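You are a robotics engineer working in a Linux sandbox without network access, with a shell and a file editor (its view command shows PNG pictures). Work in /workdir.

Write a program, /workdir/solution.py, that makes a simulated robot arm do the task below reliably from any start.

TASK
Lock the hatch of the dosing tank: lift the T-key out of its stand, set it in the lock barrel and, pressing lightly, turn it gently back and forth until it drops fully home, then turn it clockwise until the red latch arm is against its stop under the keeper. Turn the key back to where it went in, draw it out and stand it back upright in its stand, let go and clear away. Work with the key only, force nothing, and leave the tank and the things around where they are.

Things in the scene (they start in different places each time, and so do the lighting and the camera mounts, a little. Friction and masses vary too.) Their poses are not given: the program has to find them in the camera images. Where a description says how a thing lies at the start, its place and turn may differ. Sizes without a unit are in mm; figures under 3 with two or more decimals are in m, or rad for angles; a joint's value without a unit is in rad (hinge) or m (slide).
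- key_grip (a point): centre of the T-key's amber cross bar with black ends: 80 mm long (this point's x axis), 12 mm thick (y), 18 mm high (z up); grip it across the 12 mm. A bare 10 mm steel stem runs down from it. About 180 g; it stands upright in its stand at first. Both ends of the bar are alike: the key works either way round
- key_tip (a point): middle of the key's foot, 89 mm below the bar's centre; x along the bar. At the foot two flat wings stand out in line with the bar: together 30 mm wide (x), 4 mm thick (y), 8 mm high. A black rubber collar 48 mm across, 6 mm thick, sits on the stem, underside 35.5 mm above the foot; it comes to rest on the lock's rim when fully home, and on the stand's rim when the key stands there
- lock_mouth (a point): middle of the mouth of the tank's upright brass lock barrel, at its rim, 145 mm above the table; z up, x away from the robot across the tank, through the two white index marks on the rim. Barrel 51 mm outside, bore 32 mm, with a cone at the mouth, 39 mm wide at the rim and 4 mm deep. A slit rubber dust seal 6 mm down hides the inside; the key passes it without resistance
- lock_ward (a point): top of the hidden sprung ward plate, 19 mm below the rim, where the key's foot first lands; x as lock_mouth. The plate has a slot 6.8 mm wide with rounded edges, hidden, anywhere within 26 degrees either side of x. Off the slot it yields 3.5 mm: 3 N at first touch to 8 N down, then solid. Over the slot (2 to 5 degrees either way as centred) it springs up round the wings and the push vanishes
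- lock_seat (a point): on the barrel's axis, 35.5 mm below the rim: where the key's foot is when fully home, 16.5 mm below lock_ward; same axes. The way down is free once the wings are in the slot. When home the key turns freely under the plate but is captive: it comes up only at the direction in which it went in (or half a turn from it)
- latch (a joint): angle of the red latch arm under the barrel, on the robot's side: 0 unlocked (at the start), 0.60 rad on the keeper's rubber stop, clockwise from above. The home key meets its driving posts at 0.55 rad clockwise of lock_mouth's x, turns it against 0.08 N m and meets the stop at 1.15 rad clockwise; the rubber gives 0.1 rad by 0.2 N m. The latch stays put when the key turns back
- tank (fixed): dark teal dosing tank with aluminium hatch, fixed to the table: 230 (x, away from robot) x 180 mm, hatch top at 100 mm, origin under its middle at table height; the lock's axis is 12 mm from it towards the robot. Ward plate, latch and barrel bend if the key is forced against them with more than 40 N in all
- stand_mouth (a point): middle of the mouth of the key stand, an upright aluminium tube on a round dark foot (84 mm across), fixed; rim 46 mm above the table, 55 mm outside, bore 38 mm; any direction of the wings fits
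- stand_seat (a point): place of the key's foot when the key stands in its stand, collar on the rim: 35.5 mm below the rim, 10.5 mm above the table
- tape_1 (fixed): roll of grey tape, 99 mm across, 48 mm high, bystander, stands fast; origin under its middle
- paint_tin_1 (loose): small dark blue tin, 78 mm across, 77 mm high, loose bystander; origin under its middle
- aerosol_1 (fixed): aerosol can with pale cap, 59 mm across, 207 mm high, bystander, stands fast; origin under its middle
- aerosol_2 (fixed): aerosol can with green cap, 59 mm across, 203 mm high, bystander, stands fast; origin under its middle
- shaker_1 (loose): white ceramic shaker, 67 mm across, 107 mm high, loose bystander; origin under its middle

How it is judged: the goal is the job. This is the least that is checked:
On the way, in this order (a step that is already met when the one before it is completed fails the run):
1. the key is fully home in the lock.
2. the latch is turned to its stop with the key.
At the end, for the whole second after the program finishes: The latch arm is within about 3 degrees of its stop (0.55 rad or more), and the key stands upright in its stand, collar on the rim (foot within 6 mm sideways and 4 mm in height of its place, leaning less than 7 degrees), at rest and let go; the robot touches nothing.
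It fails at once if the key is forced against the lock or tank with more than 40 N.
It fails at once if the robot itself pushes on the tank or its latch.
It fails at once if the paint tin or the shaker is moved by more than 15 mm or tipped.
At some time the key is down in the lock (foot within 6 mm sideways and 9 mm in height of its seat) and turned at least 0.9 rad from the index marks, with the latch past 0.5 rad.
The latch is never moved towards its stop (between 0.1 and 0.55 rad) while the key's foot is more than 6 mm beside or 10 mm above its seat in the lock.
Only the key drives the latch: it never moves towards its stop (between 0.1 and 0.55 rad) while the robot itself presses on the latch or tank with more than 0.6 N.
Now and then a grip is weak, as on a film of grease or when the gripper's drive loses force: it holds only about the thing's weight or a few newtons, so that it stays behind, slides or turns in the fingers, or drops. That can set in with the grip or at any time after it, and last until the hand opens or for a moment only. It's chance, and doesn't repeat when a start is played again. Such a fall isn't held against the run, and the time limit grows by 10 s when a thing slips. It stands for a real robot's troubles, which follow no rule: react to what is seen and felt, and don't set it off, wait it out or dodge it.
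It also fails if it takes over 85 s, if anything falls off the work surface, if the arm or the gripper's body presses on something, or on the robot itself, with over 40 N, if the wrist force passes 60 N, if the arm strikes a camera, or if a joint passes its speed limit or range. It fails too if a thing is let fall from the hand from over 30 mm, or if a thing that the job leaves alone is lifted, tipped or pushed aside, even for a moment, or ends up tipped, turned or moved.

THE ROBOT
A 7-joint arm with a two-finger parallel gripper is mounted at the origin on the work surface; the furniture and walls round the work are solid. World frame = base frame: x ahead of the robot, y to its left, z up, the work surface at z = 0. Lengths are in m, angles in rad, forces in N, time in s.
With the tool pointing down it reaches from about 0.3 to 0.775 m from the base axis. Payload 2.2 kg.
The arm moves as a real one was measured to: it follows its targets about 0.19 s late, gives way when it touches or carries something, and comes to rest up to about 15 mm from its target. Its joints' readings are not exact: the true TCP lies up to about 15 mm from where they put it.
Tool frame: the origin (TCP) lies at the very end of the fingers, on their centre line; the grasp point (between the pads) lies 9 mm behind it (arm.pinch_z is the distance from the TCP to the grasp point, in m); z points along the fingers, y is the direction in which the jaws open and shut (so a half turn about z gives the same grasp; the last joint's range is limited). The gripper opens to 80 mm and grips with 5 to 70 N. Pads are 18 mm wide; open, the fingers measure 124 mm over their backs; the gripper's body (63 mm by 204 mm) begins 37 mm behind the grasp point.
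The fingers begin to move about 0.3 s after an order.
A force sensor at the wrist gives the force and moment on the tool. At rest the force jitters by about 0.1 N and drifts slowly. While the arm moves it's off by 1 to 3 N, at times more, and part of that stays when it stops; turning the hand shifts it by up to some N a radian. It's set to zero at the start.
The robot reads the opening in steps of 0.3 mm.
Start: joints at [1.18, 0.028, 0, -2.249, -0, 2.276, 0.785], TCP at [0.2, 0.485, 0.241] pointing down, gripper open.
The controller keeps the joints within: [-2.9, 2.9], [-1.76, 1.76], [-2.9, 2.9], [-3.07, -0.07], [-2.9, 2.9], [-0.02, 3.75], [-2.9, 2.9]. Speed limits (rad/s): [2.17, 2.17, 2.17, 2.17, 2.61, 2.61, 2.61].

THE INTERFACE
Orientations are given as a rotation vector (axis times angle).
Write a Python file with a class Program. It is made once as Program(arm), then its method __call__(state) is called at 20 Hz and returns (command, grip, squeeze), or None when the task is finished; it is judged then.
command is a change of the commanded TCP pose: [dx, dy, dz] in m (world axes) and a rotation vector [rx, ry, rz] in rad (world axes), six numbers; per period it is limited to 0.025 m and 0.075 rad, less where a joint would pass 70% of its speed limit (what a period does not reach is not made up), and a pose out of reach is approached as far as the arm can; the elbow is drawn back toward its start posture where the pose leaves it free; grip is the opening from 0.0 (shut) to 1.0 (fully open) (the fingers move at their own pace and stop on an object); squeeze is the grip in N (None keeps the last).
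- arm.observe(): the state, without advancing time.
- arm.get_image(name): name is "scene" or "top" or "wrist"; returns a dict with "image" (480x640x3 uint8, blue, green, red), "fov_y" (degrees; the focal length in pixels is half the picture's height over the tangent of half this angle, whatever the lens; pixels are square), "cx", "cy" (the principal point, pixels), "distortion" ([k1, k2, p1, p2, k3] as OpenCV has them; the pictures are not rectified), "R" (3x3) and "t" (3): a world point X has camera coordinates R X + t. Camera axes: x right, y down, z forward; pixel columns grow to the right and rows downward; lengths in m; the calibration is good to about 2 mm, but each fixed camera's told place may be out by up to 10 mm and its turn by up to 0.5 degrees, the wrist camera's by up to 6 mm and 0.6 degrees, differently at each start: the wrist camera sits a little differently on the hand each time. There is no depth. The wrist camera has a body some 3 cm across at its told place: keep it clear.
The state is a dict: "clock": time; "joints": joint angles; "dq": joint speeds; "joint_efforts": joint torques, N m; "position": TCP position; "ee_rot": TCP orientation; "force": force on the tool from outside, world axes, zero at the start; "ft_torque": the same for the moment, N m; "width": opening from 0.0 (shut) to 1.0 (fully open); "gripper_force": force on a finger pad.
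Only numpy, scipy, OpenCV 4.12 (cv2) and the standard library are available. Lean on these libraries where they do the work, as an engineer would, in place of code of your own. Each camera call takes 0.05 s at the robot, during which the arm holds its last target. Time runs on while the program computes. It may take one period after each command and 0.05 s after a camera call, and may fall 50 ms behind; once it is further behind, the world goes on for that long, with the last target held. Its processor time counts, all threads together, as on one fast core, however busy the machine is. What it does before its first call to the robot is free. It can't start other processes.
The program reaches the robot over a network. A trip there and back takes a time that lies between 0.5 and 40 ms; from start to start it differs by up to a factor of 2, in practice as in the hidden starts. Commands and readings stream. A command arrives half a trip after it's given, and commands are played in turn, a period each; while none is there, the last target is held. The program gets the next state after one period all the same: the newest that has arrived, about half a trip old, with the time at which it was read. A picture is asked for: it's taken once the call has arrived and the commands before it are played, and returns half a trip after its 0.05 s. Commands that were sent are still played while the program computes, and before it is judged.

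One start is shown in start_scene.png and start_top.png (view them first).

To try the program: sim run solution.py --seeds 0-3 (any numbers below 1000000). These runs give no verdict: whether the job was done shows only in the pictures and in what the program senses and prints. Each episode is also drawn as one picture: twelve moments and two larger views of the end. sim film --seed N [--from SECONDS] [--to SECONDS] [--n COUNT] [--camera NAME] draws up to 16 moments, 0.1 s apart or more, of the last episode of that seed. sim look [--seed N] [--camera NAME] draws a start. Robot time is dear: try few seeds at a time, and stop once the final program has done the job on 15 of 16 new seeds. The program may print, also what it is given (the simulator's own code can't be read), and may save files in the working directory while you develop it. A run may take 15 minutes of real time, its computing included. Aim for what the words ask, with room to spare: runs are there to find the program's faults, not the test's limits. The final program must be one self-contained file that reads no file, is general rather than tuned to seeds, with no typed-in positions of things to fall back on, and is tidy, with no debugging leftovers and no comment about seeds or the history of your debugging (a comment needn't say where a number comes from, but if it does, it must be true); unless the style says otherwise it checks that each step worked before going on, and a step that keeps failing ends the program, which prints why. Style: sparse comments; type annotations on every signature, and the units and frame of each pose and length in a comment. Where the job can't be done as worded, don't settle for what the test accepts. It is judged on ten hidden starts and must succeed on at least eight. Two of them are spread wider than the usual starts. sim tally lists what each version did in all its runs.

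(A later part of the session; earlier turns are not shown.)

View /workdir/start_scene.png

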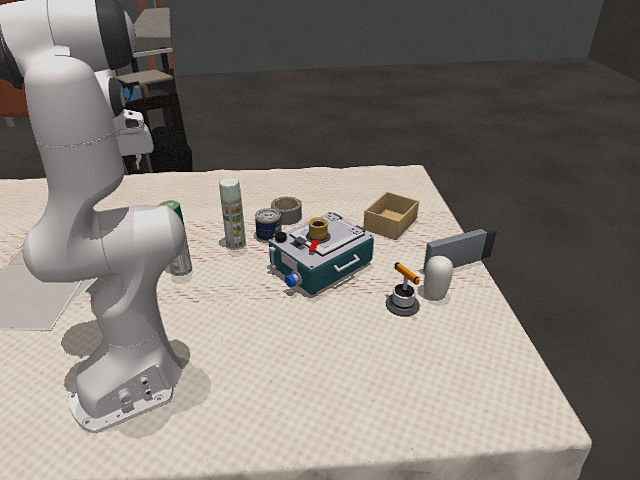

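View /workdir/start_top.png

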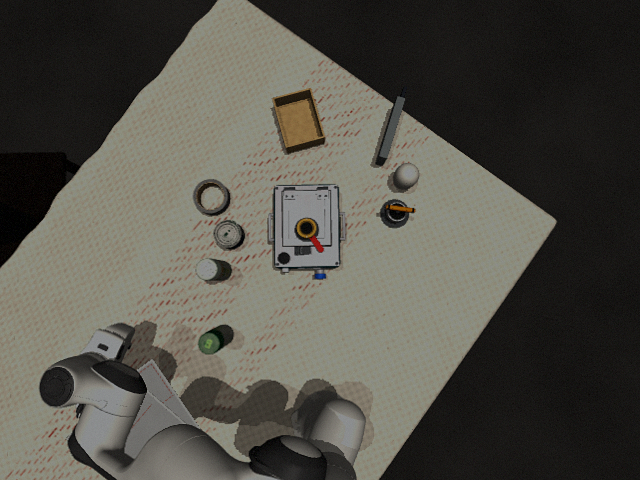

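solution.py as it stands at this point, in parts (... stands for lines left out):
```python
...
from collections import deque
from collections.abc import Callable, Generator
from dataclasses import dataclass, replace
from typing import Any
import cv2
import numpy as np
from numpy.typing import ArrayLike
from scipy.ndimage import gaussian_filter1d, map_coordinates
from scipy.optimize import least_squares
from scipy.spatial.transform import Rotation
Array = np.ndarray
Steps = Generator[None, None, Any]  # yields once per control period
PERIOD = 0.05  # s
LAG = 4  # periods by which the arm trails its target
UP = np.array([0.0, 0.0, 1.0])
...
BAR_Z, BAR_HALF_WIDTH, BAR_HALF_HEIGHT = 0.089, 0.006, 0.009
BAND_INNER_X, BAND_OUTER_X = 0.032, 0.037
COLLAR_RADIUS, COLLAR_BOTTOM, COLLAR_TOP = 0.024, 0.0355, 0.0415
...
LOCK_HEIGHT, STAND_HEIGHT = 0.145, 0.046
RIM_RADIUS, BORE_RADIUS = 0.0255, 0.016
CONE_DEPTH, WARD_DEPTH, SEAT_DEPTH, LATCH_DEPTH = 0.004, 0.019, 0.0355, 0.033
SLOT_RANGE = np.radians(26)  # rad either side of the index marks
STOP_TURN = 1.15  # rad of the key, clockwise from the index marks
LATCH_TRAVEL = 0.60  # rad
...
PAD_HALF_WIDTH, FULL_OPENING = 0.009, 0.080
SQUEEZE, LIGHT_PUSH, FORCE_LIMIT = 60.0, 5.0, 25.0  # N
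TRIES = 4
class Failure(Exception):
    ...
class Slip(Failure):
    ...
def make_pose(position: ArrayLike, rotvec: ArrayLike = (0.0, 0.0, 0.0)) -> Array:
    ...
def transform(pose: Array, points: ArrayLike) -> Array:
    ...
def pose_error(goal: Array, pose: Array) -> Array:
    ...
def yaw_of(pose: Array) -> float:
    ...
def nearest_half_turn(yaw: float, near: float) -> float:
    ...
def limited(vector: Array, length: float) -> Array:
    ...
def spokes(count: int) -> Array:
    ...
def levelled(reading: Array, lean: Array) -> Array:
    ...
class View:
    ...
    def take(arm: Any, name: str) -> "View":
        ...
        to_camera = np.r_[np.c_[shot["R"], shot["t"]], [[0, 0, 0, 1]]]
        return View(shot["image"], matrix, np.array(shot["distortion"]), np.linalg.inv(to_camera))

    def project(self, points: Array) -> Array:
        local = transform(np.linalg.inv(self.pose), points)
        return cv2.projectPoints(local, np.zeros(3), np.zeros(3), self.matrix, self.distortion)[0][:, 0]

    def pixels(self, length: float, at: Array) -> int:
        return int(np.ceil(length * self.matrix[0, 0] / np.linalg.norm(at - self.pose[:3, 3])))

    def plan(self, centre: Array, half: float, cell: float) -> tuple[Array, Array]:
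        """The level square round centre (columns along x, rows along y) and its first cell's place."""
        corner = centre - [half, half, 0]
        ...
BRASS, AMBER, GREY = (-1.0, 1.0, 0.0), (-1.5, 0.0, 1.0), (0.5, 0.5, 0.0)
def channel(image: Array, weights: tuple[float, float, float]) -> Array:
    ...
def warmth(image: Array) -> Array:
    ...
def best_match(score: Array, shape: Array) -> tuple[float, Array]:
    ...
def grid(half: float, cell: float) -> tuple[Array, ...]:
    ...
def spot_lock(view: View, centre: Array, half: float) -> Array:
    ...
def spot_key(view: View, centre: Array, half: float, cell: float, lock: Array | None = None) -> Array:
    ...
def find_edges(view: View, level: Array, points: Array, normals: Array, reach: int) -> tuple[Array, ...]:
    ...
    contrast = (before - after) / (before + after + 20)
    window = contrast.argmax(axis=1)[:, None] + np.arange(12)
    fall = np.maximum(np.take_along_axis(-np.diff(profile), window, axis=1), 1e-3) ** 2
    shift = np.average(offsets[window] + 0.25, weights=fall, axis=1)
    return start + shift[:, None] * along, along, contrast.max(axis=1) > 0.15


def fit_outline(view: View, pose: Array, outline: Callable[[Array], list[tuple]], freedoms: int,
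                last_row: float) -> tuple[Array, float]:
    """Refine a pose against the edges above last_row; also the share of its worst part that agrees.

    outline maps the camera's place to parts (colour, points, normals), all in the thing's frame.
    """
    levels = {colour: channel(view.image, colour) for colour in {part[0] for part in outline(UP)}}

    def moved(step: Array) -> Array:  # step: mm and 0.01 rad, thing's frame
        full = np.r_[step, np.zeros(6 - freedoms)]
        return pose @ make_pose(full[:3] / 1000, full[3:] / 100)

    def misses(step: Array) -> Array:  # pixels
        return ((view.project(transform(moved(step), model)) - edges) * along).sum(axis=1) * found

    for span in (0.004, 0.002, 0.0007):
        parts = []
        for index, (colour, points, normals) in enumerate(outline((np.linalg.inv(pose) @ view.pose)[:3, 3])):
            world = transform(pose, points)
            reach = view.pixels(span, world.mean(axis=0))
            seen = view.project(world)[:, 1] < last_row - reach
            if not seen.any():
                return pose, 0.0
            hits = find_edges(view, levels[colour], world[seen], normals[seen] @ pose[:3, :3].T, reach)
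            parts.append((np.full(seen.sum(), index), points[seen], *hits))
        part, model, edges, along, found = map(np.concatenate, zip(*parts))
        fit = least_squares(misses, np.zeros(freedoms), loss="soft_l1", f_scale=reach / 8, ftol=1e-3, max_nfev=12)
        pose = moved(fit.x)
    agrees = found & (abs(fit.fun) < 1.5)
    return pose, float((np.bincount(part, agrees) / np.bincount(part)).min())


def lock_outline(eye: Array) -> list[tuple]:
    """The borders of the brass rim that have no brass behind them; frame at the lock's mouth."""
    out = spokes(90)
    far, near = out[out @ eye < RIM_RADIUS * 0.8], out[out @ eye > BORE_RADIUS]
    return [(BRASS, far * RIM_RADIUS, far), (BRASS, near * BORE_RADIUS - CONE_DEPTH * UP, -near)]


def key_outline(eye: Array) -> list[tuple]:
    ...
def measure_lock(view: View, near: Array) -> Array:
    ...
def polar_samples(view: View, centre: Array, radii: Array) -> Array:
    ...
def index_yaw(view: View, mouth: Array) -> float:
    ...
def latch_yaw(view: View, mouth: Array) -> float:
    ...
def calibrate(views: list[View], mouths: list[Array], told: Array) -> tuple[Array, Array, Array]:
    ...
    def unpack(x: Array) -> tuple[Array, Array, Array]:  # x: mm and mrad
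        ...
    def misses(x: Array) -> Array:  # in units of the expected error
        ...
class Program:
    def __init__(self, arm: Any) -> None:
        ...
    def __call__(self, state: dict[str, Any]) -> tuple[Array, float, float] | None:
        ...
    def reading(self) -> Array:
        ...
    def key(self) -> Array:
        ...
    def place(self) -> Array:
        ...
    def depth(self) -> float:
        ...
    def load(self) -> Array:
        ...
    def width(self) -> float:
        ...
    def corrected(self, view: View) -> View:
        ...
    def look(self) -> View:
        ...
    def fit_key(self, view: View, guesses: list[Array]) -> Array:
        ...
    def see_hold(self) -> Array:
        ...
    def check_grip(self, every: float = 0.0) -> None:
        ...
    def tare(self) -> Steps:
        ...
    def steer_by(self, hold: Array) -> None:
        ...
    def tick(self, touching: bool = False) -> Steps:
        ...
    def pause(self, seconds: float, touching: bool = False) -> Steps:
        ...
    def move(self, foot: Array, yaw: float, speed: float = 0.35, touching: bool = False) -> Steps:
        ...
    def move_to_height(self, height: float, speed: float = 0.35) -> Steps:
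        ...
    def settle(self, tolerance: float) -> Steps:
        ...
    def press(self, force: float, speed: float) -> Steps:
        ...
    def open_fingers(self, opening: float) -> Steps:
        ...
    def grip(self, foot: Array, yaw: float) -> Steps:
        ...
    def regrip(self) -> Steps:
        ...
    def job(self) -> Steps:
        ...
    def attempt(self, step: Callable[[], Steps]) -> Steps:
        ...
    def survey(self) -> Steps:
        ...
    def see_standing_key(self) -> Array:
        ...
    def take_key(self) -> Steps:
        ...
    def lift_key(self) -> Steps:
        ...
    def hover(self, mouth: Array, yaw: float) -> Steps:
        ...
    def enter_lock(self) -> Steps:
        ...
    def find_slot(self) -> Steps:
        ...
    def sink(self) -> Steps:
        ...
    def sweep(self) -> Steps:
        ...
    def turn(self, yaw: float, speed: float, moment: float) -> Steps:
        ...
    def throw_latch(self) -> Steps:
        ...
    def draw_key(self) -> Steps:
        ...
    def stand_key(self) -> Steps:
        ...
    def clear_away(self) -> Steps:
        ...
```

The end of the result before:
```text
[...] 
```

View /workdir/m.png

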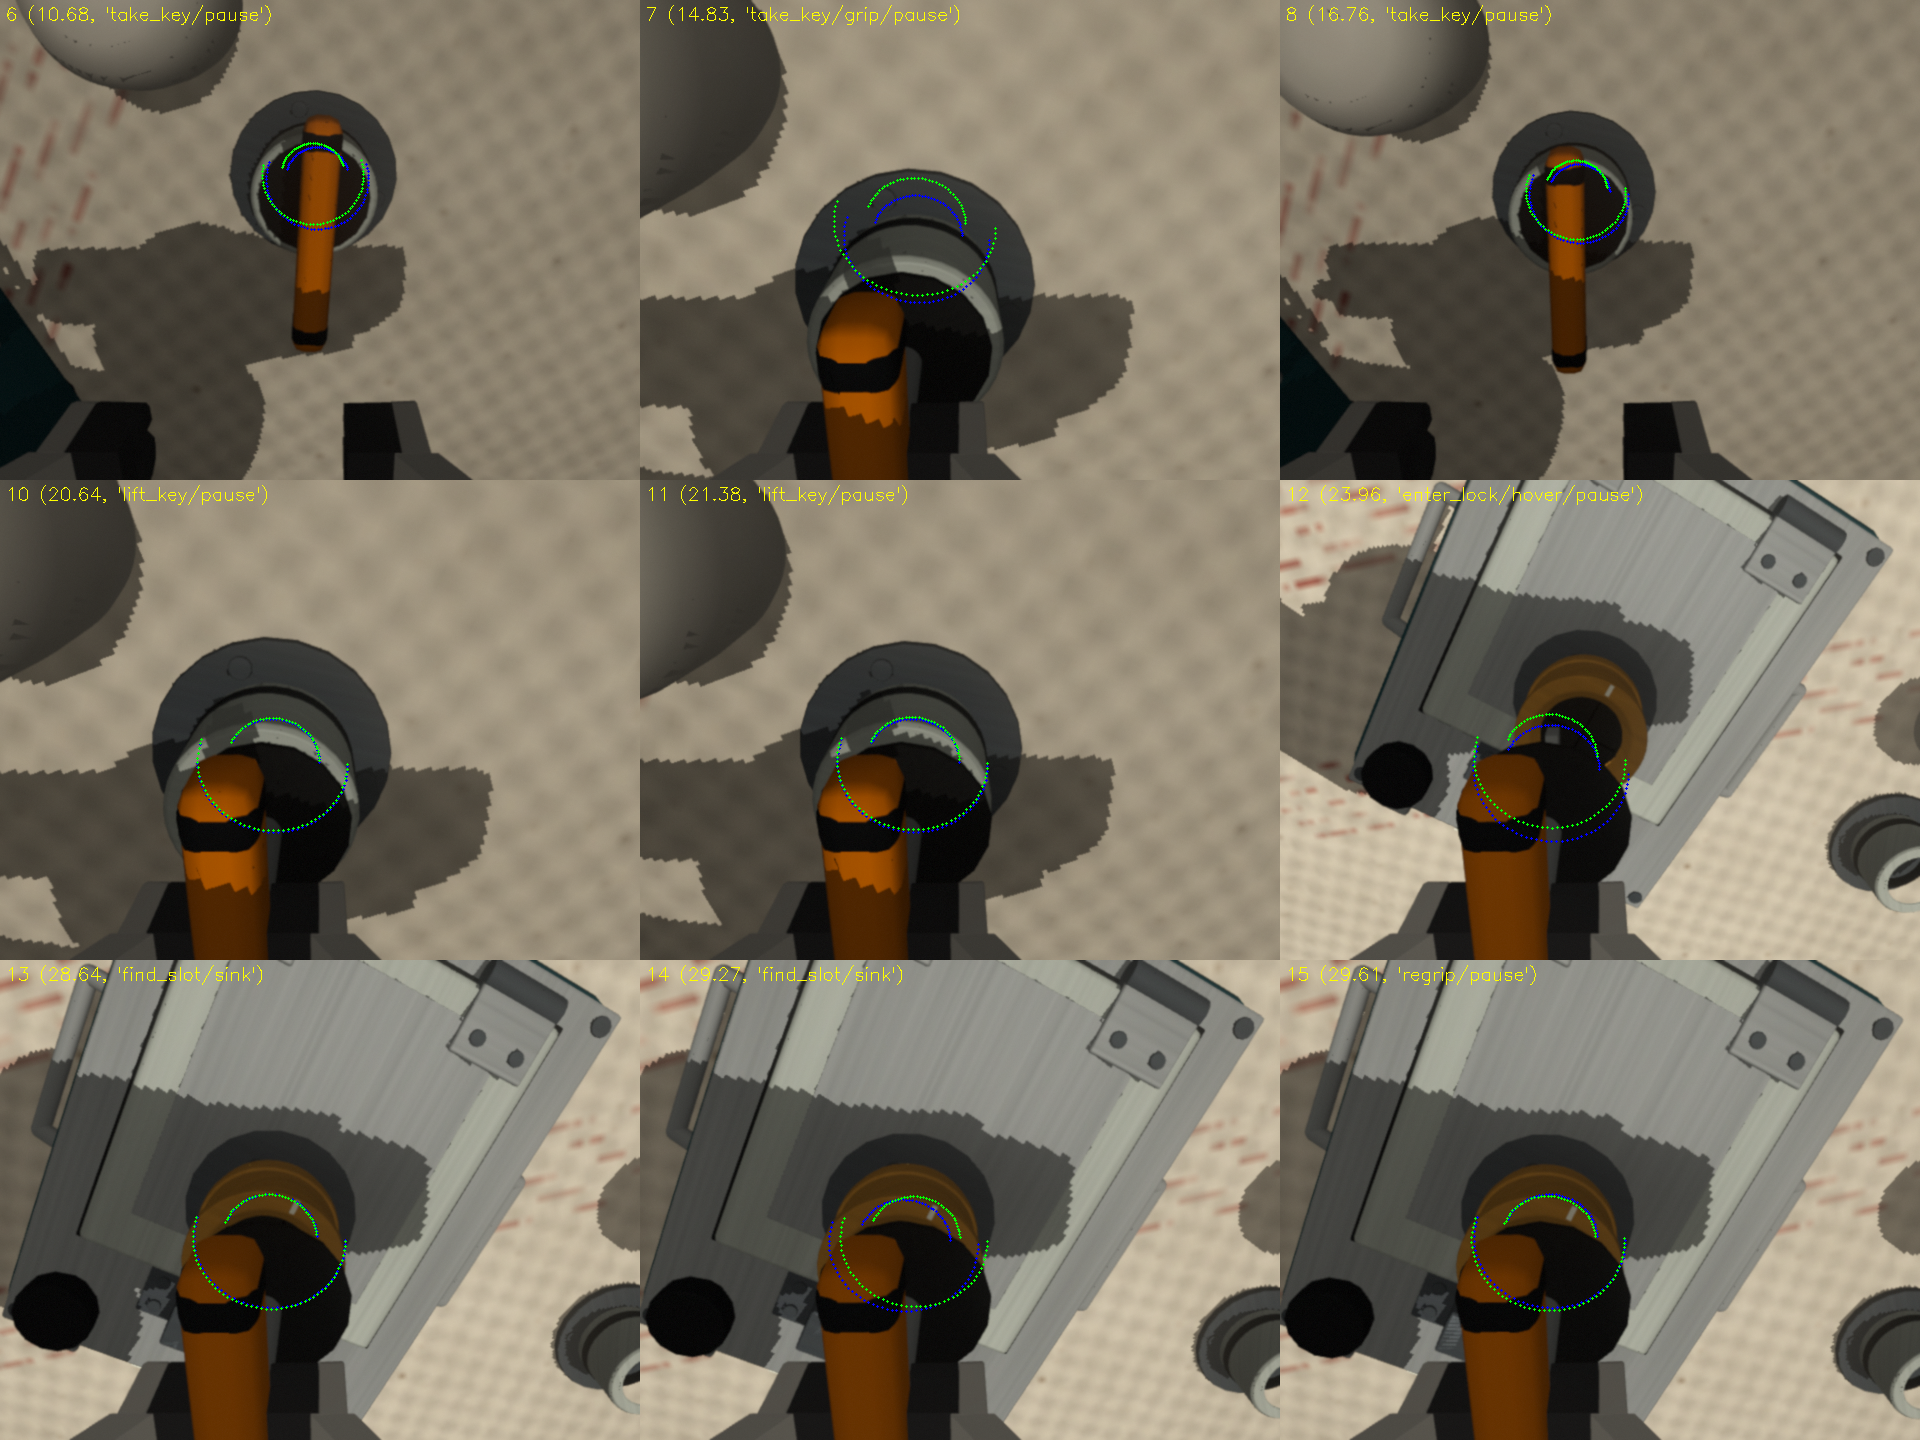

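```bash
cd /workdir; cat > t5.py <<'E'
from solution import *
import pickle
np.set_printoptions(precision=3,suppress=True,linewidth=200)
log,pics=pickle.load(open('d/p1.pkl','rb'))
h=np.pi/2
DH=[(0,.333,0),(0,0,-h),(0,.316,h),(.0825,0,h),(-.0825,.384,-h),(0,0,h),(.088,.107,h)]
def fk(q):
    T=np.eye(4);F=[]
    for (a,d,al),t in zip(DH,q):
        T=T@make_pose((a,0,0),(al,0,0))@make_pose((0,0,d),(0,0,t));F.append(T)
    F=np.array(F);z=F[:,:3,2]
    return T,np.r_[np.cross(z,T[:3,3]-F[:,:3,3]).T,z.T]
l=log[0];TT=np.linalg.inv(fk(l['joints'])[0])@make_pose(l['position'],l['ee_rot']);print(TT*1e3)
l=log[400];print((np.linalg.inv(fk(l['joints'])[0])@make_pose(l['position'],l['ee_rot']))[:3,3]*1e3)
t=np.array([l['clock'] for l in log]);Q=np.array([l['joints'] for l in log]);DQ=np.gradient(Q,t,axis=0);DD=np.gradient(DQ,t,axis=0)
FJ=[fk(q) for q in Q];J=np.array([f[1] for f in FJ])
Kq=np.diag([40,30,50,25,35,25,10.]);Kd=np.diag([4,6,5,5,3,2,1.])
for lag in (2,3):
  E=np.array([np.linalg.pinv(J[i])@pose_error(make_pose(log[max(i-lag,0)]['cp'],log[max(i-lag,0)]['cR'])@np.linalg.inv(TT),FJ[i][0]) for i in range(len(log))])
  rows=[]
  for kx in (200,400,750):
    tau=np.array([(Kq+j.T@np.diag([kx]*3+[15]*3)@j)@e-(Kd+j.T@np.diag([37]*3+[2]*3)@j)@d for j,e,d in zip(J,E,DQ)])
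    slow=(abs(DQ).max(1)<.06)&(abs(DD).max(1)<.15)
    ims=[]
    for k in range(7):
        im=np.full((300,270,3),255,np.uint8);cv2.line(im,(0,150),(270,150),(0,0,0));cv2.line(im,(135,0),(135,300),(0,0,0))
        for y in(-2,-1,1,2):cv2.line(im,(0,150+60*y),(265,150+60*y),(200,200,200))
        for a,b in zip(DQ[slow,k],tau[slow,k]):cv2.circle(im,(int(135+a*4000),int(150-b*60)),1,(200,0,0),-1)
        ims.append(im)
    rows.append(np.hstack(ims))
    print(lag,kx,[ '%.2f/%.2f(%.2f)'%(np.median(tau[slow&(DQ[:,k]>.002),k]),np.median(tau[slow&(DQ[:,k]<-.002),k]),np.std((tau*np.sign(DQ))[slow&(abs(DQ[:,k])>.002),k])) for k in range(7)])
  if lag==2: cv2.imwrite('m.png',np.vstack(rows))
E
python3 t5.py 2>&1 | grep -v -i warn
```

View /workdir/m.png

```text
[[ 707.108  707.106   -0.      -0.   ]
 [-707.106  707.108   -0.      -0.   ]
 [  -0.       0.    1000.     112.2  ]
 [   0.       0.       0.    1000.   ]]
[ -0.   -0.  112.2]
2 200 ['0.23/0.05(0.14)', '0.61/-1.17(0.26)', '-0.13/0.21(0.13)', '0.48/-0.52(0.10)', '1.14/-0.25(0.42)', '0.73/-0.96(0.10)', '0.44/-0.29(0.07)']
2 400 ['0.31/-0.02(0.18)', '0.67/-1.49(0.41)', '-0.15/0.21(0.20)', '0.70/-0.74(0.12)', '1.14/-0.25(0.41)', '0.74/-0.87(0.06)', '0.44/-0.29(0.07)']
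2 750 ['0.43/-0.14(0.27)', '0.78/-2.23(0.75)', '-0.23/0.24(0.37)', '1.06/-1.14(0.17)', '1.14/-0.25(0.41)', '0.80/-0.71(0.11)', '0.44/-0.29(0.07)']
3 200 ['0.21/0.05(0.14)', '0.59/-1.12(0.24)', '-0.12/0.21(0.13)', '0.47/-0.50(0.08)', '1.07/-0.23(0.40)', '0.70/-0.95(0.10)', '0.43/-0.28(0.07)']
3 400 ['0.27/-0.02(0.18)', '0.64/-1.48(0.39)', '-0.15/0.22(0.19)', '0.69/-0.71(0.09)', '1.07/-0.23(0.40)', '0.72/-0.86(0.05)', '0.43/-0.28(0.07)']
3 750 ['0.38/-0.14(0.26)', '0.74/-2.17(0.71)', '-0.24/0.24(0.36)', '1.06/-1.09(0.13)', '1.07/-0.23(0.40)', '0.76/-0.71(0.08)', '0.43/-0.28(0.07)']
```

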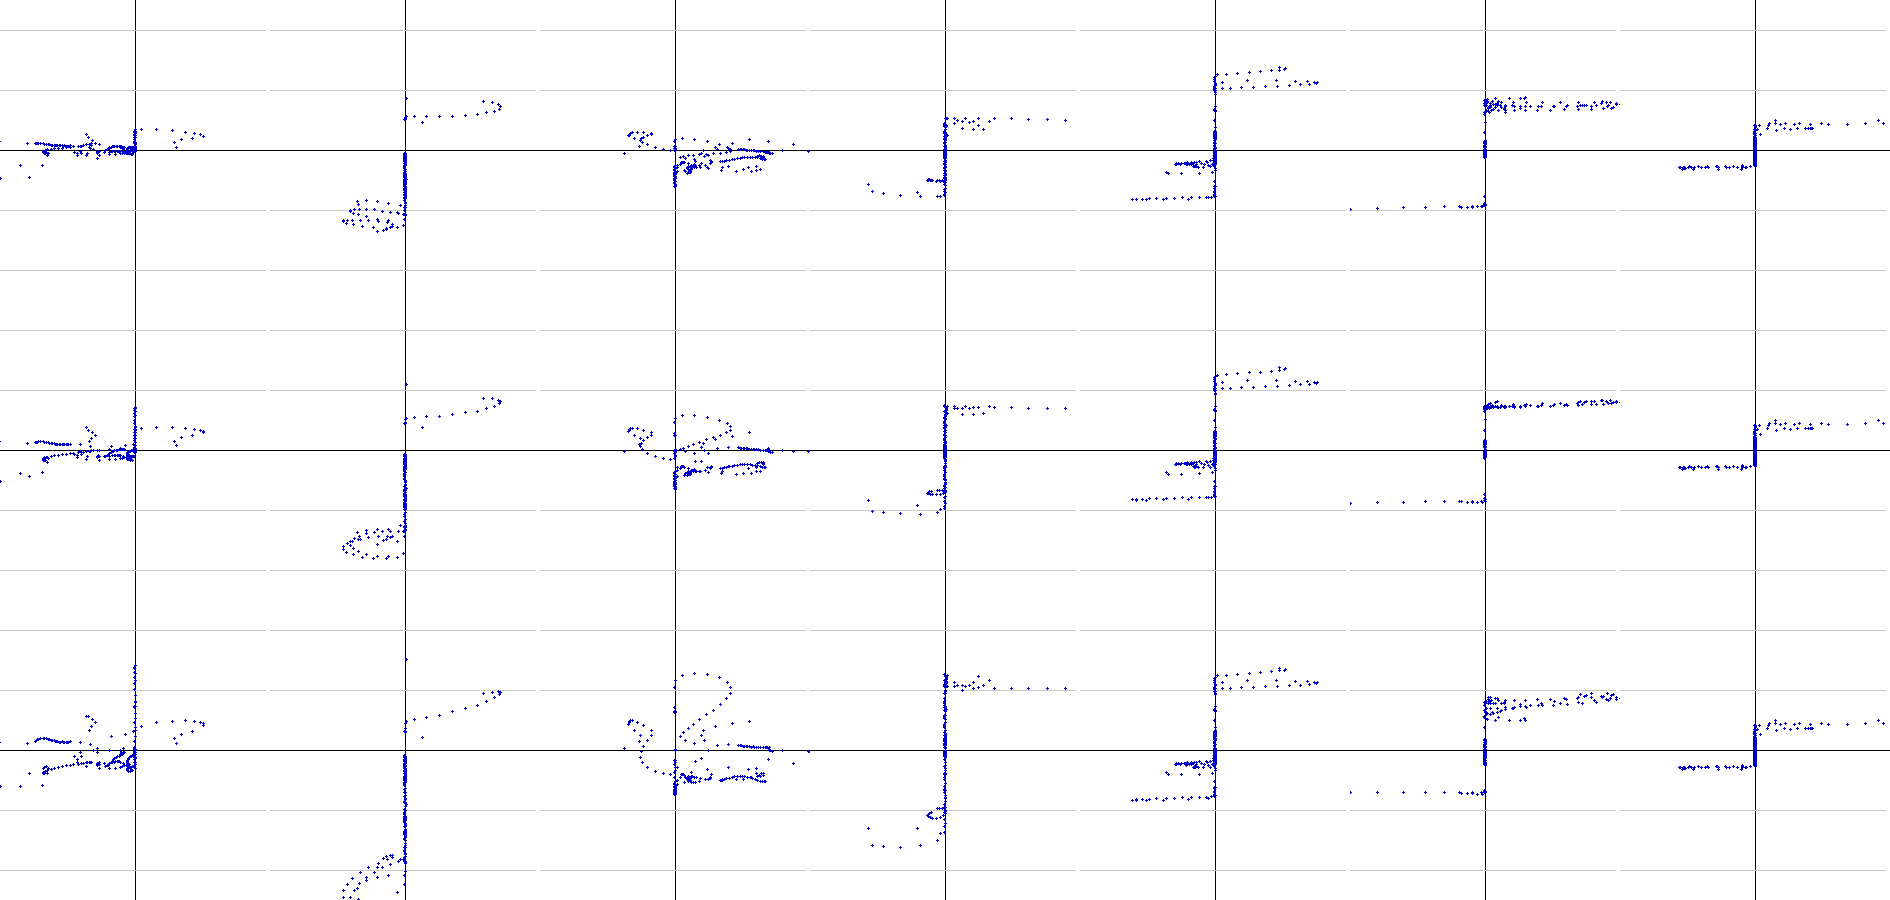

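```bash
cd /workdir; cat > t6.py <<'E'
exec(open('t5.py').read().split('l=log[0]')[0])
TT=make_pose((0,0,.1122),(0,0,-np.pi/4));FT=TT@make_pose((0,0,.08),(np.pi,0,0))
Kq=np.diag([40,30,50,25,35,25,10.]);Kd=np.diag([4,6,5,5,3,2,1.]);Kx=np.diag([400]*3+[15]*3);Dx=np.diag([37]*3+[2]*3)
class Sim:
    def __init__(s,q,f,bias=0):s.q=q.copy();s.qd=q.copy();s.q0=log[0]['joints'];s.v=np.zeros(7);s.f=np.array(f);s.buf=[q.copy()]*10;s.bias=bias
    def step(s,T):
        old=s.qd.copy()
        for k in range(2):
            F,J=fk(s.qd);P=np.linalg.pinv(J);s.qd=s.qd+P@pose_error(T,F)+(k==0)*.02*(np.eye(7)-P@J)@((s.q0-s.qd)*[0,0,1,0,0,0,0])
        s.buf+=[old+(s.qd-old)*u for u in np.arange(1,11)/10]
        J=fk(s.q)[1];K=Kq+J.T@Kx@J;D=Kd+J.T@Dx@J;M=J.T@np.diag([3]*3+[.01]*3)@J+np.diag([.4,.6,.3,.2,.08,.08,.08]);dt=.005
        A=M+dt*D
        for i in range(10):
            b=M@s.v+dt*(K@(s.buf.pop(0)-s.q)+s.bias)
            for _ in range(3):
                for j in range(7):
                    r=b[j]-A[j]@s.v+A[j,j]*s.v[j];s.v[j]=np.sign(r)*max(abs(r)-dt*s.f[j],0)/A[j,j]
            s.q=s.q+dt*s.v
f0=np.array([.5,1.,.5,.7,.75,.78,.35])
if __name__=='__main__':
  for f1 in (.25,.5,.8):
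    f=f0.copy();f[[0,2]]=f1;s=Sim(log[0]['joints'],f);E=[];tt=log[0]['clock']
    for a,b in zip(log,log[1:]):
        while tt<b['clock']-.025:s.step(make_pose(a['cp'],a['cR'])@np.linalg.inv(TT));tt+=.05
        E.append(pose_error(fk(s.q)[0]@TT,make_pose(b['position'],b['ee_rot'])))
    print(f1,np.mean(np.abs(E),0)*1e3)
def trial(par,seed):
    share,e0,ki,e1,ahead=par
    rng=np.random.default_rng(seed);s=Sim(log[480]['joints'],f0*rng.uniform(.6,1.5,7),rng.normal(0,.25,7)*f0)
    k=fk(s.q)[0]@FT;g=np.r_[k[:3,3],yaw_of(k)];G=[g]
    def mv(d,T,lin=False):
        g=G[-1]
        for u in np.linspace(0,1,int(T/.05)+1)[1:]:G.append(g+np.array(d)*(u if lin else u**3*(10-15*u+6*u*u)))
    mv([rng.uniform(-.05,.05),.25,0,.8],1.8);mv([0,0,-.02,0],.8);mv([0,0,0,0],1.5);n1=len(G);mv([0,0,-.024,0],1.6,1);mv([0,0,0,0],.4);n2=len(G);mv([0,0,0,-.9],4.5,1)
    I=np.zeros(7);E=[];P=lambda g:make_pose(g[:3],g[3]*UP)@np.linalg.inv(FT)
    for i,g in enumerate(G):
        F,J=fk(s.q);Ji=np.linalg.pinv(J);old=G[max(i-4,0)]
        e=Ji@pose_error(P(old),F);v=Ji@pose_error(P(g),P(G[max(i-1,0)]))/.05
        if abs(v[:6]).max()<.1:I+=ki*.05*np.clip(e/e1,-1,1)
        tau=f0*(share*np.clip((e+ahead*v)/e0,-1,1)+I)
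        d=J@np.linalg.solve(Kq+J.T@Kx@J,tau);T=P(g);T2=make_pose(T[:3,3]+d[:3],d[3:]);T2[:3,:3]=T2[:3,:3]@T[:3,:3]
        E.append((F@FT)[:3,3]-old[:3]);s.step(T2)
    E=np.linalg.norm(np.array(E)[:,:2],axis=1)*1e3
    return E[n1-30],E[n1-20],E[n1-1],E[n1:n2].max(),E[n2:].mean(),E[n2:].max()
if __name__=='__main__':
  from multiprocessing import Pool
  with Pool(4) as p:
    for par in [(0,1,0,1,0),(.7,.002,0,1,.2),(.7,.002,1,.003,.2),(.7,.002,2,.003,.2),(.7,.001,1,.002,.2),(.9,.002,1,.003,.2),(.9,.003,1.5,.005,.2),(.8,.0015,1.5,.004,.3),(.8,.0015,2,.008,.2),(1.,.004,2,.008,.3)]:
        r=np.array(p.starmap(trial,[(par,k) for k in range(12)]));print(par,r.mean(0).round(2),r.max(0).round(2))
E
OMP_NUM_THREADS=1 OPENBLAS_NUM_THREADS=1 python3 t6.py
```

```text
0.25 [ 1.776  2.163  2.286  3.066  1.008 15.523]
0.5 [ 1.763  2.083  2.283  2.689  0.94  15.393]
0.8 [ 1.751  1.993  2.28   2.561  1.1   15.221]
(0, 1, 0, 1, 0) [5.57 5.46 5.13 5.21 4.59 5.02] [9.21 9.06 8.87 8.86 8.67 9.16]
(0.7, 0.002, 0, 1, 0.2) [2.62 2.43 2.2  2.29 2.22 2.31] [6.16 6.08 6.   6.   6.22 6.28]
(0.7, 0.002, 1, 0.003, 0.2) [1.12 0.6  0.67 1.24 0.44 1.03] [2.01 1.02 1.3  2.99 0.7  1.81]
(0.7, 0.002, 2, 0.003, 0.2) [0.99 0.68 0.49 2.24 0.36 1.06] [2.78 2.17 1.09 3.73 0.49 1.57]
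(0.7, 0.001, 1, 0.002, 0.2) [1.05 0.59 0.54 1.85 0.3  0.82] [2.1  0.98 1.12 3.66 0.43 1.39]
(0.9, 0.002, 1, 0.003, 0.2) [0.74 0.52 0.5  1.32 0.4  0.94] [1.42 0.87 0.85 2.44 0.57 1.16]
(0.9, 0.003, 1.5, 0.005, 0.2) [0.81 0.63 0.58 1.46 0.46 1.  ] [1.74 1.16 0.9  3.06 0.66 1.45]
(0.8, 0.0015, 1.5, 0.004, 0.3) [0.8  0.67 0.47 1.54 0.34 0.93] [1.95 1.45 0.94 2.16 0.48 1.42]
(0.8, 0.0015, 2, 0.008, 0.2) [0.99 0.62 0.59 1.28 0.48 0.91] [2.46 1.68 1.06 2.71 0.6  1.3 ]
(1.0, 0.004, 2, 0.008, 0.3) [0.88 0.58 0.55 1.73 0.38 0.88] [2.38 1.33 0.88 3.08 0.52 1.11]
```

```bash
cd /workdir; python3 - <<'E'
s=open('solution.py').read()
a=s.index('def fit_outline');b=s.index('def lock_outline')
s=s[:a]+'''def fit_outline(view: View, guess: Array, outline: Callable[[Array], list[tuple]], doubt: Array,
                hidden: Callable[[Array], Array] | None = None) -> tuple[Array, float]:
    """Refine a pose against the picture's edges; also the share of its worst part that agrees.

    outline maps the camera's place to parts (colour, points, normals), all in the thing's frame.
    Each column of doubt is a shift and turn by which the guess may be out, in that frame too.
    """
    levels = {colour: channel(view.image, colour) for colour in {part[0] for part in outline(UP)}}

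    def moved(x: Array) -> Array:
        return guess @ make_pose(*np.split(doubt @ x, 2))

    def misses(x: Array) -> Array:  # pixels, followed by the departure from the guess
        return np.r_[((view.project(transform(moved(x), model)) - edges) * along).sum(axis=1) * found, x]

    best = np.zeros(doubt.shape[1])
    for span in (0.004, 0.002, 0.0007):
        pose, parts = moved(best), []
        for index, (colour, points, normals) in enumerate(outline((np.linalg.inv(pose) @ view.pose)[:3, 3])):
            world = transform(pose, points)
            seen = view.shows(world) if hidden is None else view.shows(world) & ~hidden(world)
            if not seen.any():
                return pose, 0.0
            reach = view.pixels(span, world.mean(axis=0))
            hits = find_edges(view, levels[colour], world[seen], normals[seen] @ pose[:3, :3].T, reach)
            parts.append((np.full(seen.sum(), index), points[seen], *hits))
        part, model, edges, along, found = map(np.concatenate, zip(*parts))
        fit = least_squares(misses, best, loss="soft_l1", f_scale=reach / 8, ftol=1e-3, max_nfev=12)
        best = fit.x
    agrees = found & (abs(fit.fun[:len(found)]) < 1.5)
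    DBG[:]=[part,fit.fun[:len(found)],found,edges]
    return moved(best), float((np.bincount(part, agrees) / np.bincount(part)).min())
DBG=[]

'''+s[b:]
s=s.replace('''    def pixels(self''','''    def shows(self, points: Array) -> Array:
        pixels = self.project(points)
        return ((pixels > 5) & (pixels < np.array(self.image.shape[1::-1]) - 5)).all(axis=1)

    def pixels(self''')
open('solution.py','w').write(s)
E
cat > t7.py <<'E'
import pickle,sys
from solution import *
np.set_printoptions(precision=1,suppress=True,linewidth=200)
log,pics,fits,holds,cal=pickle.load(open(f'd/r_6150.pkl','rb'))
ideal=make_pose((0,0,.0802),(np.pi,0,0));B=make_pose(BAR_Z*UP)
def dbt(*s):
    D=np.diag(np.array(s)/1e3);D[:3]+=np.cross(BAR_Z*UP,D[3:].T).T;return D
out=[]
stand=[f for f in fits if f[1]==8][-1][3][0];hand=[f for f in fits if f[1]==9][-1][4]@np.linalg.inv(cal['mount'])
print('stand tilt',stand[:2,2]*1e3,[f for f in fits if f[1]==6][-1][3][0][:3,2:]*1e3,stand[:3,3]*1e3,'pred',pose_error(np.linalg.inv(hand)@stand@make_pose(0,(0,0,np.pi*(stand[0,0]<0)))@B,ideal@B)*1e3)
for i in (7,9,10,11,12,13,14,15):
    d=pics[i][1];v=View(d['image'],d['K'],d['D'],cal['mount'])
    fr=v.project(np.array([[.009,0,0]]))[0,1]
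    hid=lambda P:(P[:,0]<.012)&(v.project(P)[:,1]>fr-10)
    for D in (dbt(3,.3,3,3,30,3),dbt(3,.3,.1,3,30,3)):
        p,a=fit_outline(v,ideal,key_outline,D,hid);k,r,ok,e=DBG
        print(i,pose_error(p@B,ideal@B)*1e3,p[:3,3]*1e3,round(a,2),[np.percentile(r[ok&(k==j)],[10,50,90]) for j in range(3)])
    im=cv2.resize((255*(v.image/255)**.6).astype(np.uint8),None,fx=3,fy=3,interpolation=cv2.INTER_CUBIC)
    for q in e[ok]:cv2.circle(im,(int(q[0]*3+1.5),int(q[1]*3+1.5)),1,(255,0,0),-1)
    for _,P,_ in key_outline((np.linalg.inv(p)@v.pose)[:3,3]):
        for q in v.project(transform(p,P)):cv2.circle(im,(int(q[0]*3+1.5),int(q[1]*3+1.5)),1,(0,255,0),-1)
    out.append(im[720:,470:1110])
cv2.imwrite('m.png',np.vstack([np.hstack(out[:3]),np.hstack(out[3:6])]))
E
python3 t7.py
```

View /workdir/m.png

```text
stand tilt [-30.4  -4.1] [[ -31.6  567.5]
 [ -13.1 -277.5]
 [ 999.4    8.7]] [ 567.3 -279.9    9. ] pred [-2.4  0.3 -0.6 13.9 20.3  0.1]
Traceback (most recent call last):
  File "/workdir/t7.py", line 17, in <module>
    print(i,pose_error(p@B,ideal@B)*1e3,p[:3,3]*1e3,round(a,2),[np.percentile(r[ok&(k==j)],[10,50,90]) for j in range(3)])
                                                                ~~~~~~~~~~~~~^^^^^^^^^^^^^^^^^^^^^^^^^
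IndexError: index -1 is out of bounds for axis 0 with size 0
```

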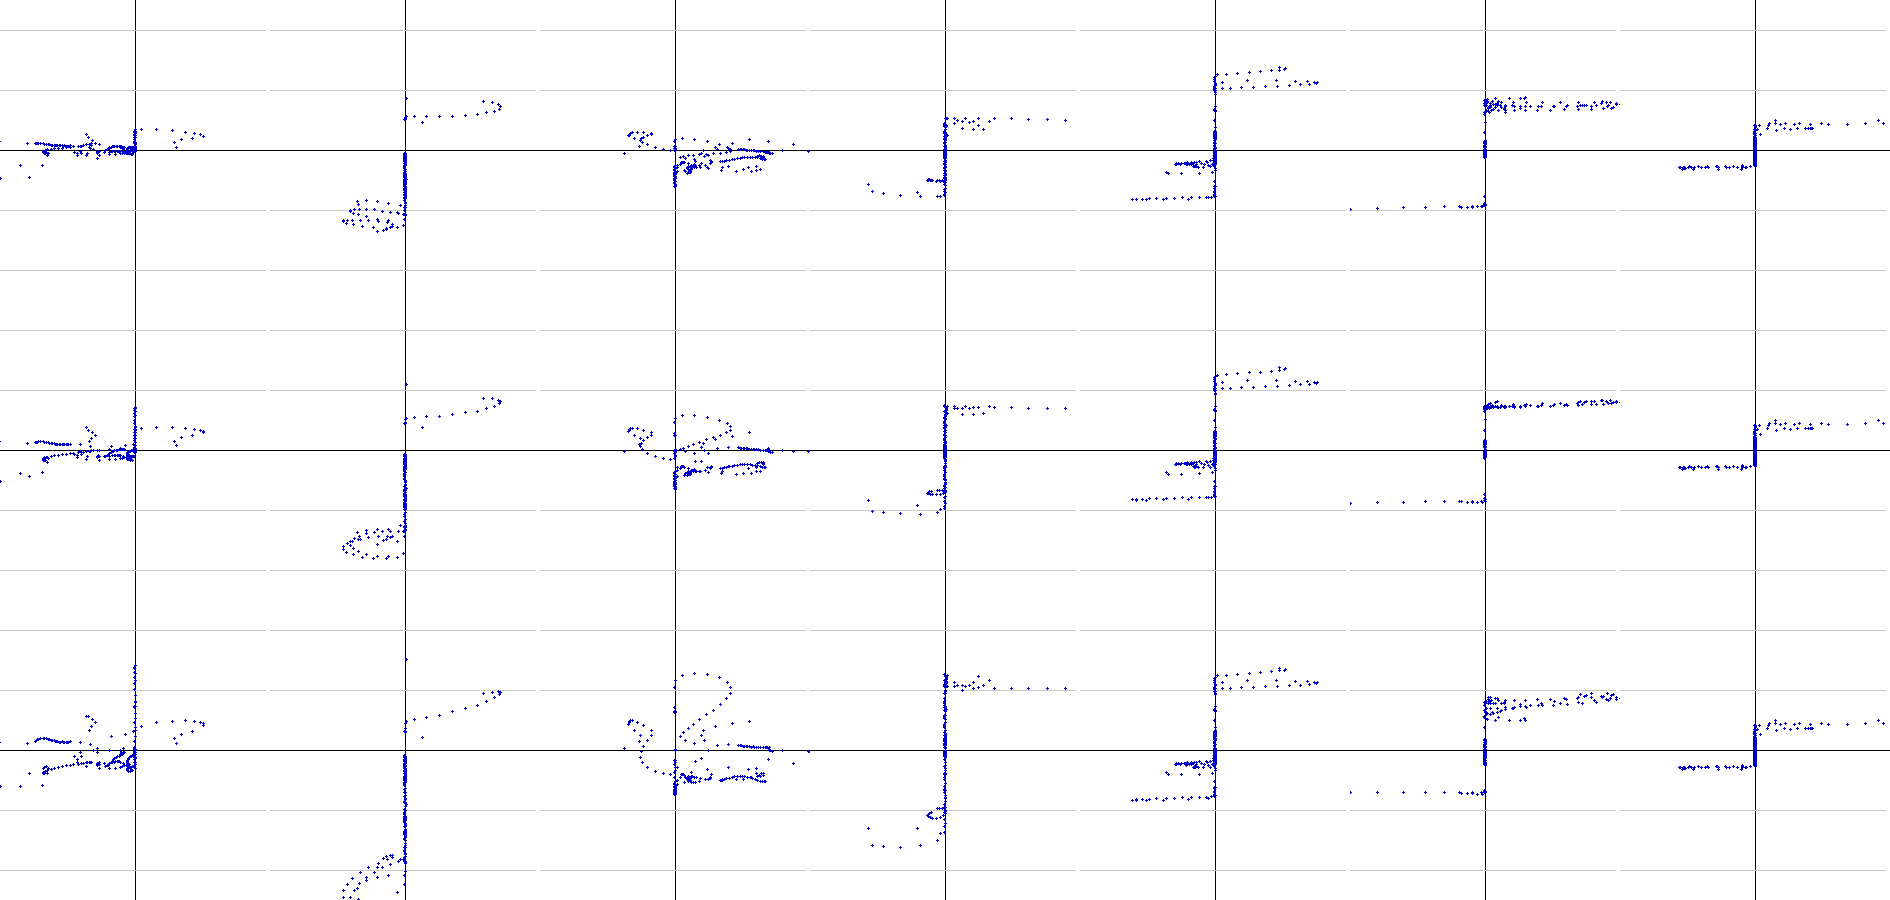

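```bash
cd /workdir; sed -i 's/np.percentile(r\[ok&(k==j)\],/np.percentile(np.r_[0,r[ok\&(k==j)]],/' t7.py; python3 t7.py
```

View /workdir/m.png

```text
stand tilt [-30.4  -4.1] [[ -31.6  567.5]
 [ -13.1 -277.5]
 [ 999.4    8.7]] [ 567.3 -279.9    9. ] pred [-2.4  0.3 -0.6 13.9 20.3  0.1]
7 [ -2.4   0.8 -10.1  21.3  31.5   7.4] [ 0.4 -1.  70. ] 0.0 [array([-0.9, -0.4, -0. ]), array([0., 0., 0.]), array([-2.9, -0.3,  0.7])]
7 [-6.9 -0.2  0.  -3.1 28.5 -0.7] [-4.4  0.1 80.2] 0.08 [array([-0. ,  0.2,  0.2]), array([-0., -0., -0.]), array([-0.6,  0. ,  0.8])]
9 [-0.5  0.  -6.1 10.7 16.4  5.1] [ 1.  -0.9 74. ] 0.5 [array([-3.5, -0.8, -0.1]), array([-0.6, -0.4,  0.4]), array([-2.8, -0.1,  0.8])]
9 [-3.8 -0.1  0.   3.5 27.3  0.4] [-1.4 -0.4 80.2] 0.55 [array([-0.1, -0. , -0. ]), array([0.6, 1. , 1.4]), array([-1.2, -0.1,  0.6])]
10 [-0.4  0.  -6.2  8.8 15.8  6. ] [ 1.  -0.7 74. ] 0.5 [array([-3.5, -0.8, -0.2]), array([-0.4, -0.4,  0.4]), array([-2.4, -0.2,  0.9])]
10 [-3.8 -0.1  0.   1.  26.8  0.2] [-1.4 -0.2 80.2] 0.55 [array([-0.1,  0. ,  0. ]), array([0.7, 1.1, 1.5]), array([-1. , -0. ,  0.7])]
11 [-0.4  0.  -6.3  9.  17.2  5.4] [ 1.2 -0.8 73.9] 0.5 [array([-3.7, -0.7, -0.2]), array([-0.4, -0.4,  0.4]), array([-2.6, -0.1,  0.7])]
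11 [-3.8 -0.1  0.   1.1 28.   0.2] [-1.3 -0.2 80.2] 0.5 [array([-0.1, -0. ,  0.1]), array([0.7, 1.1, 1.6]), array([-1. ,  0. ,  0.5])]
12 [ 0.3  0.2 -7.  15.7 21.7 10.5] [ 2.2 -1.2 73.2] 0.5 [array([-2.7, -0.9, -0.1]), array([-0.4, -0.3,  0.4]), array([-2.6, -0.3,  0.9])]
12 [-3.7 -0.1  0.   1.2 28.2  0.2] [-1.2 -0.2 80.2] 0.5 [array([-0.1, -0. ,  0. ]), array([0.7, 1.3, 1.6]), array([-1.1, -0. ,  0.6])]
13 [ 0.3  0.3 -7.  19.  28.1  5.1] [ 2.8 -1.4 73.1] 0.5 [array([-2.9, -0.7, -0.1]), array([-0.6, -0.5,  0.2]), array([-2.1, -0.2,  1.2])]
13 [-2.5 -0.2  0.   1.1 13.7  0.1] [-1.3 -0.3 80.2] 0.0 [array([-0.1, -0. ,  0.1]), array([0., 0., 0.]), array([-1.4, -0. ,  1.5])]
14 [-0.   0.1 -6.7 16.2 21.4  5.8] [ 1.9 -1.3 73.4] 0.5 [array([-3.2, -0.6, -0.2]), array([-0.4, -0.3,  0.4]), array([-2.4, -0.2,  1.6])]
14 [-3.8 -0.1  0.   3.9 31.9  0.3] [-0.9 -0.5 80.2] 0.5 [array([-0.1, -0. ,  0. ]), array([0.8, 1.3, 1.5]), array([-1. , -0. ,  0.8])]
15 [-0.1  0.1 -6.5 17.3 20.9  5.1] [ 1.7 -1.5 73.7] 0.5 [array([-3.3, -0.6, -0.2]), array([-0.5, -0.3,  0.4]), array([-2.4, -0.3,  1.4])]
15 [-3.8 -0.2  0.   5.4 30.   0.3] [-1.1 -0.6 80.2] 0.5 [array([-8.8, -0.2, -0.1]), array([0.8, 1. , 1.3]), array([-1.1, -0.1,  1. ])]
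```

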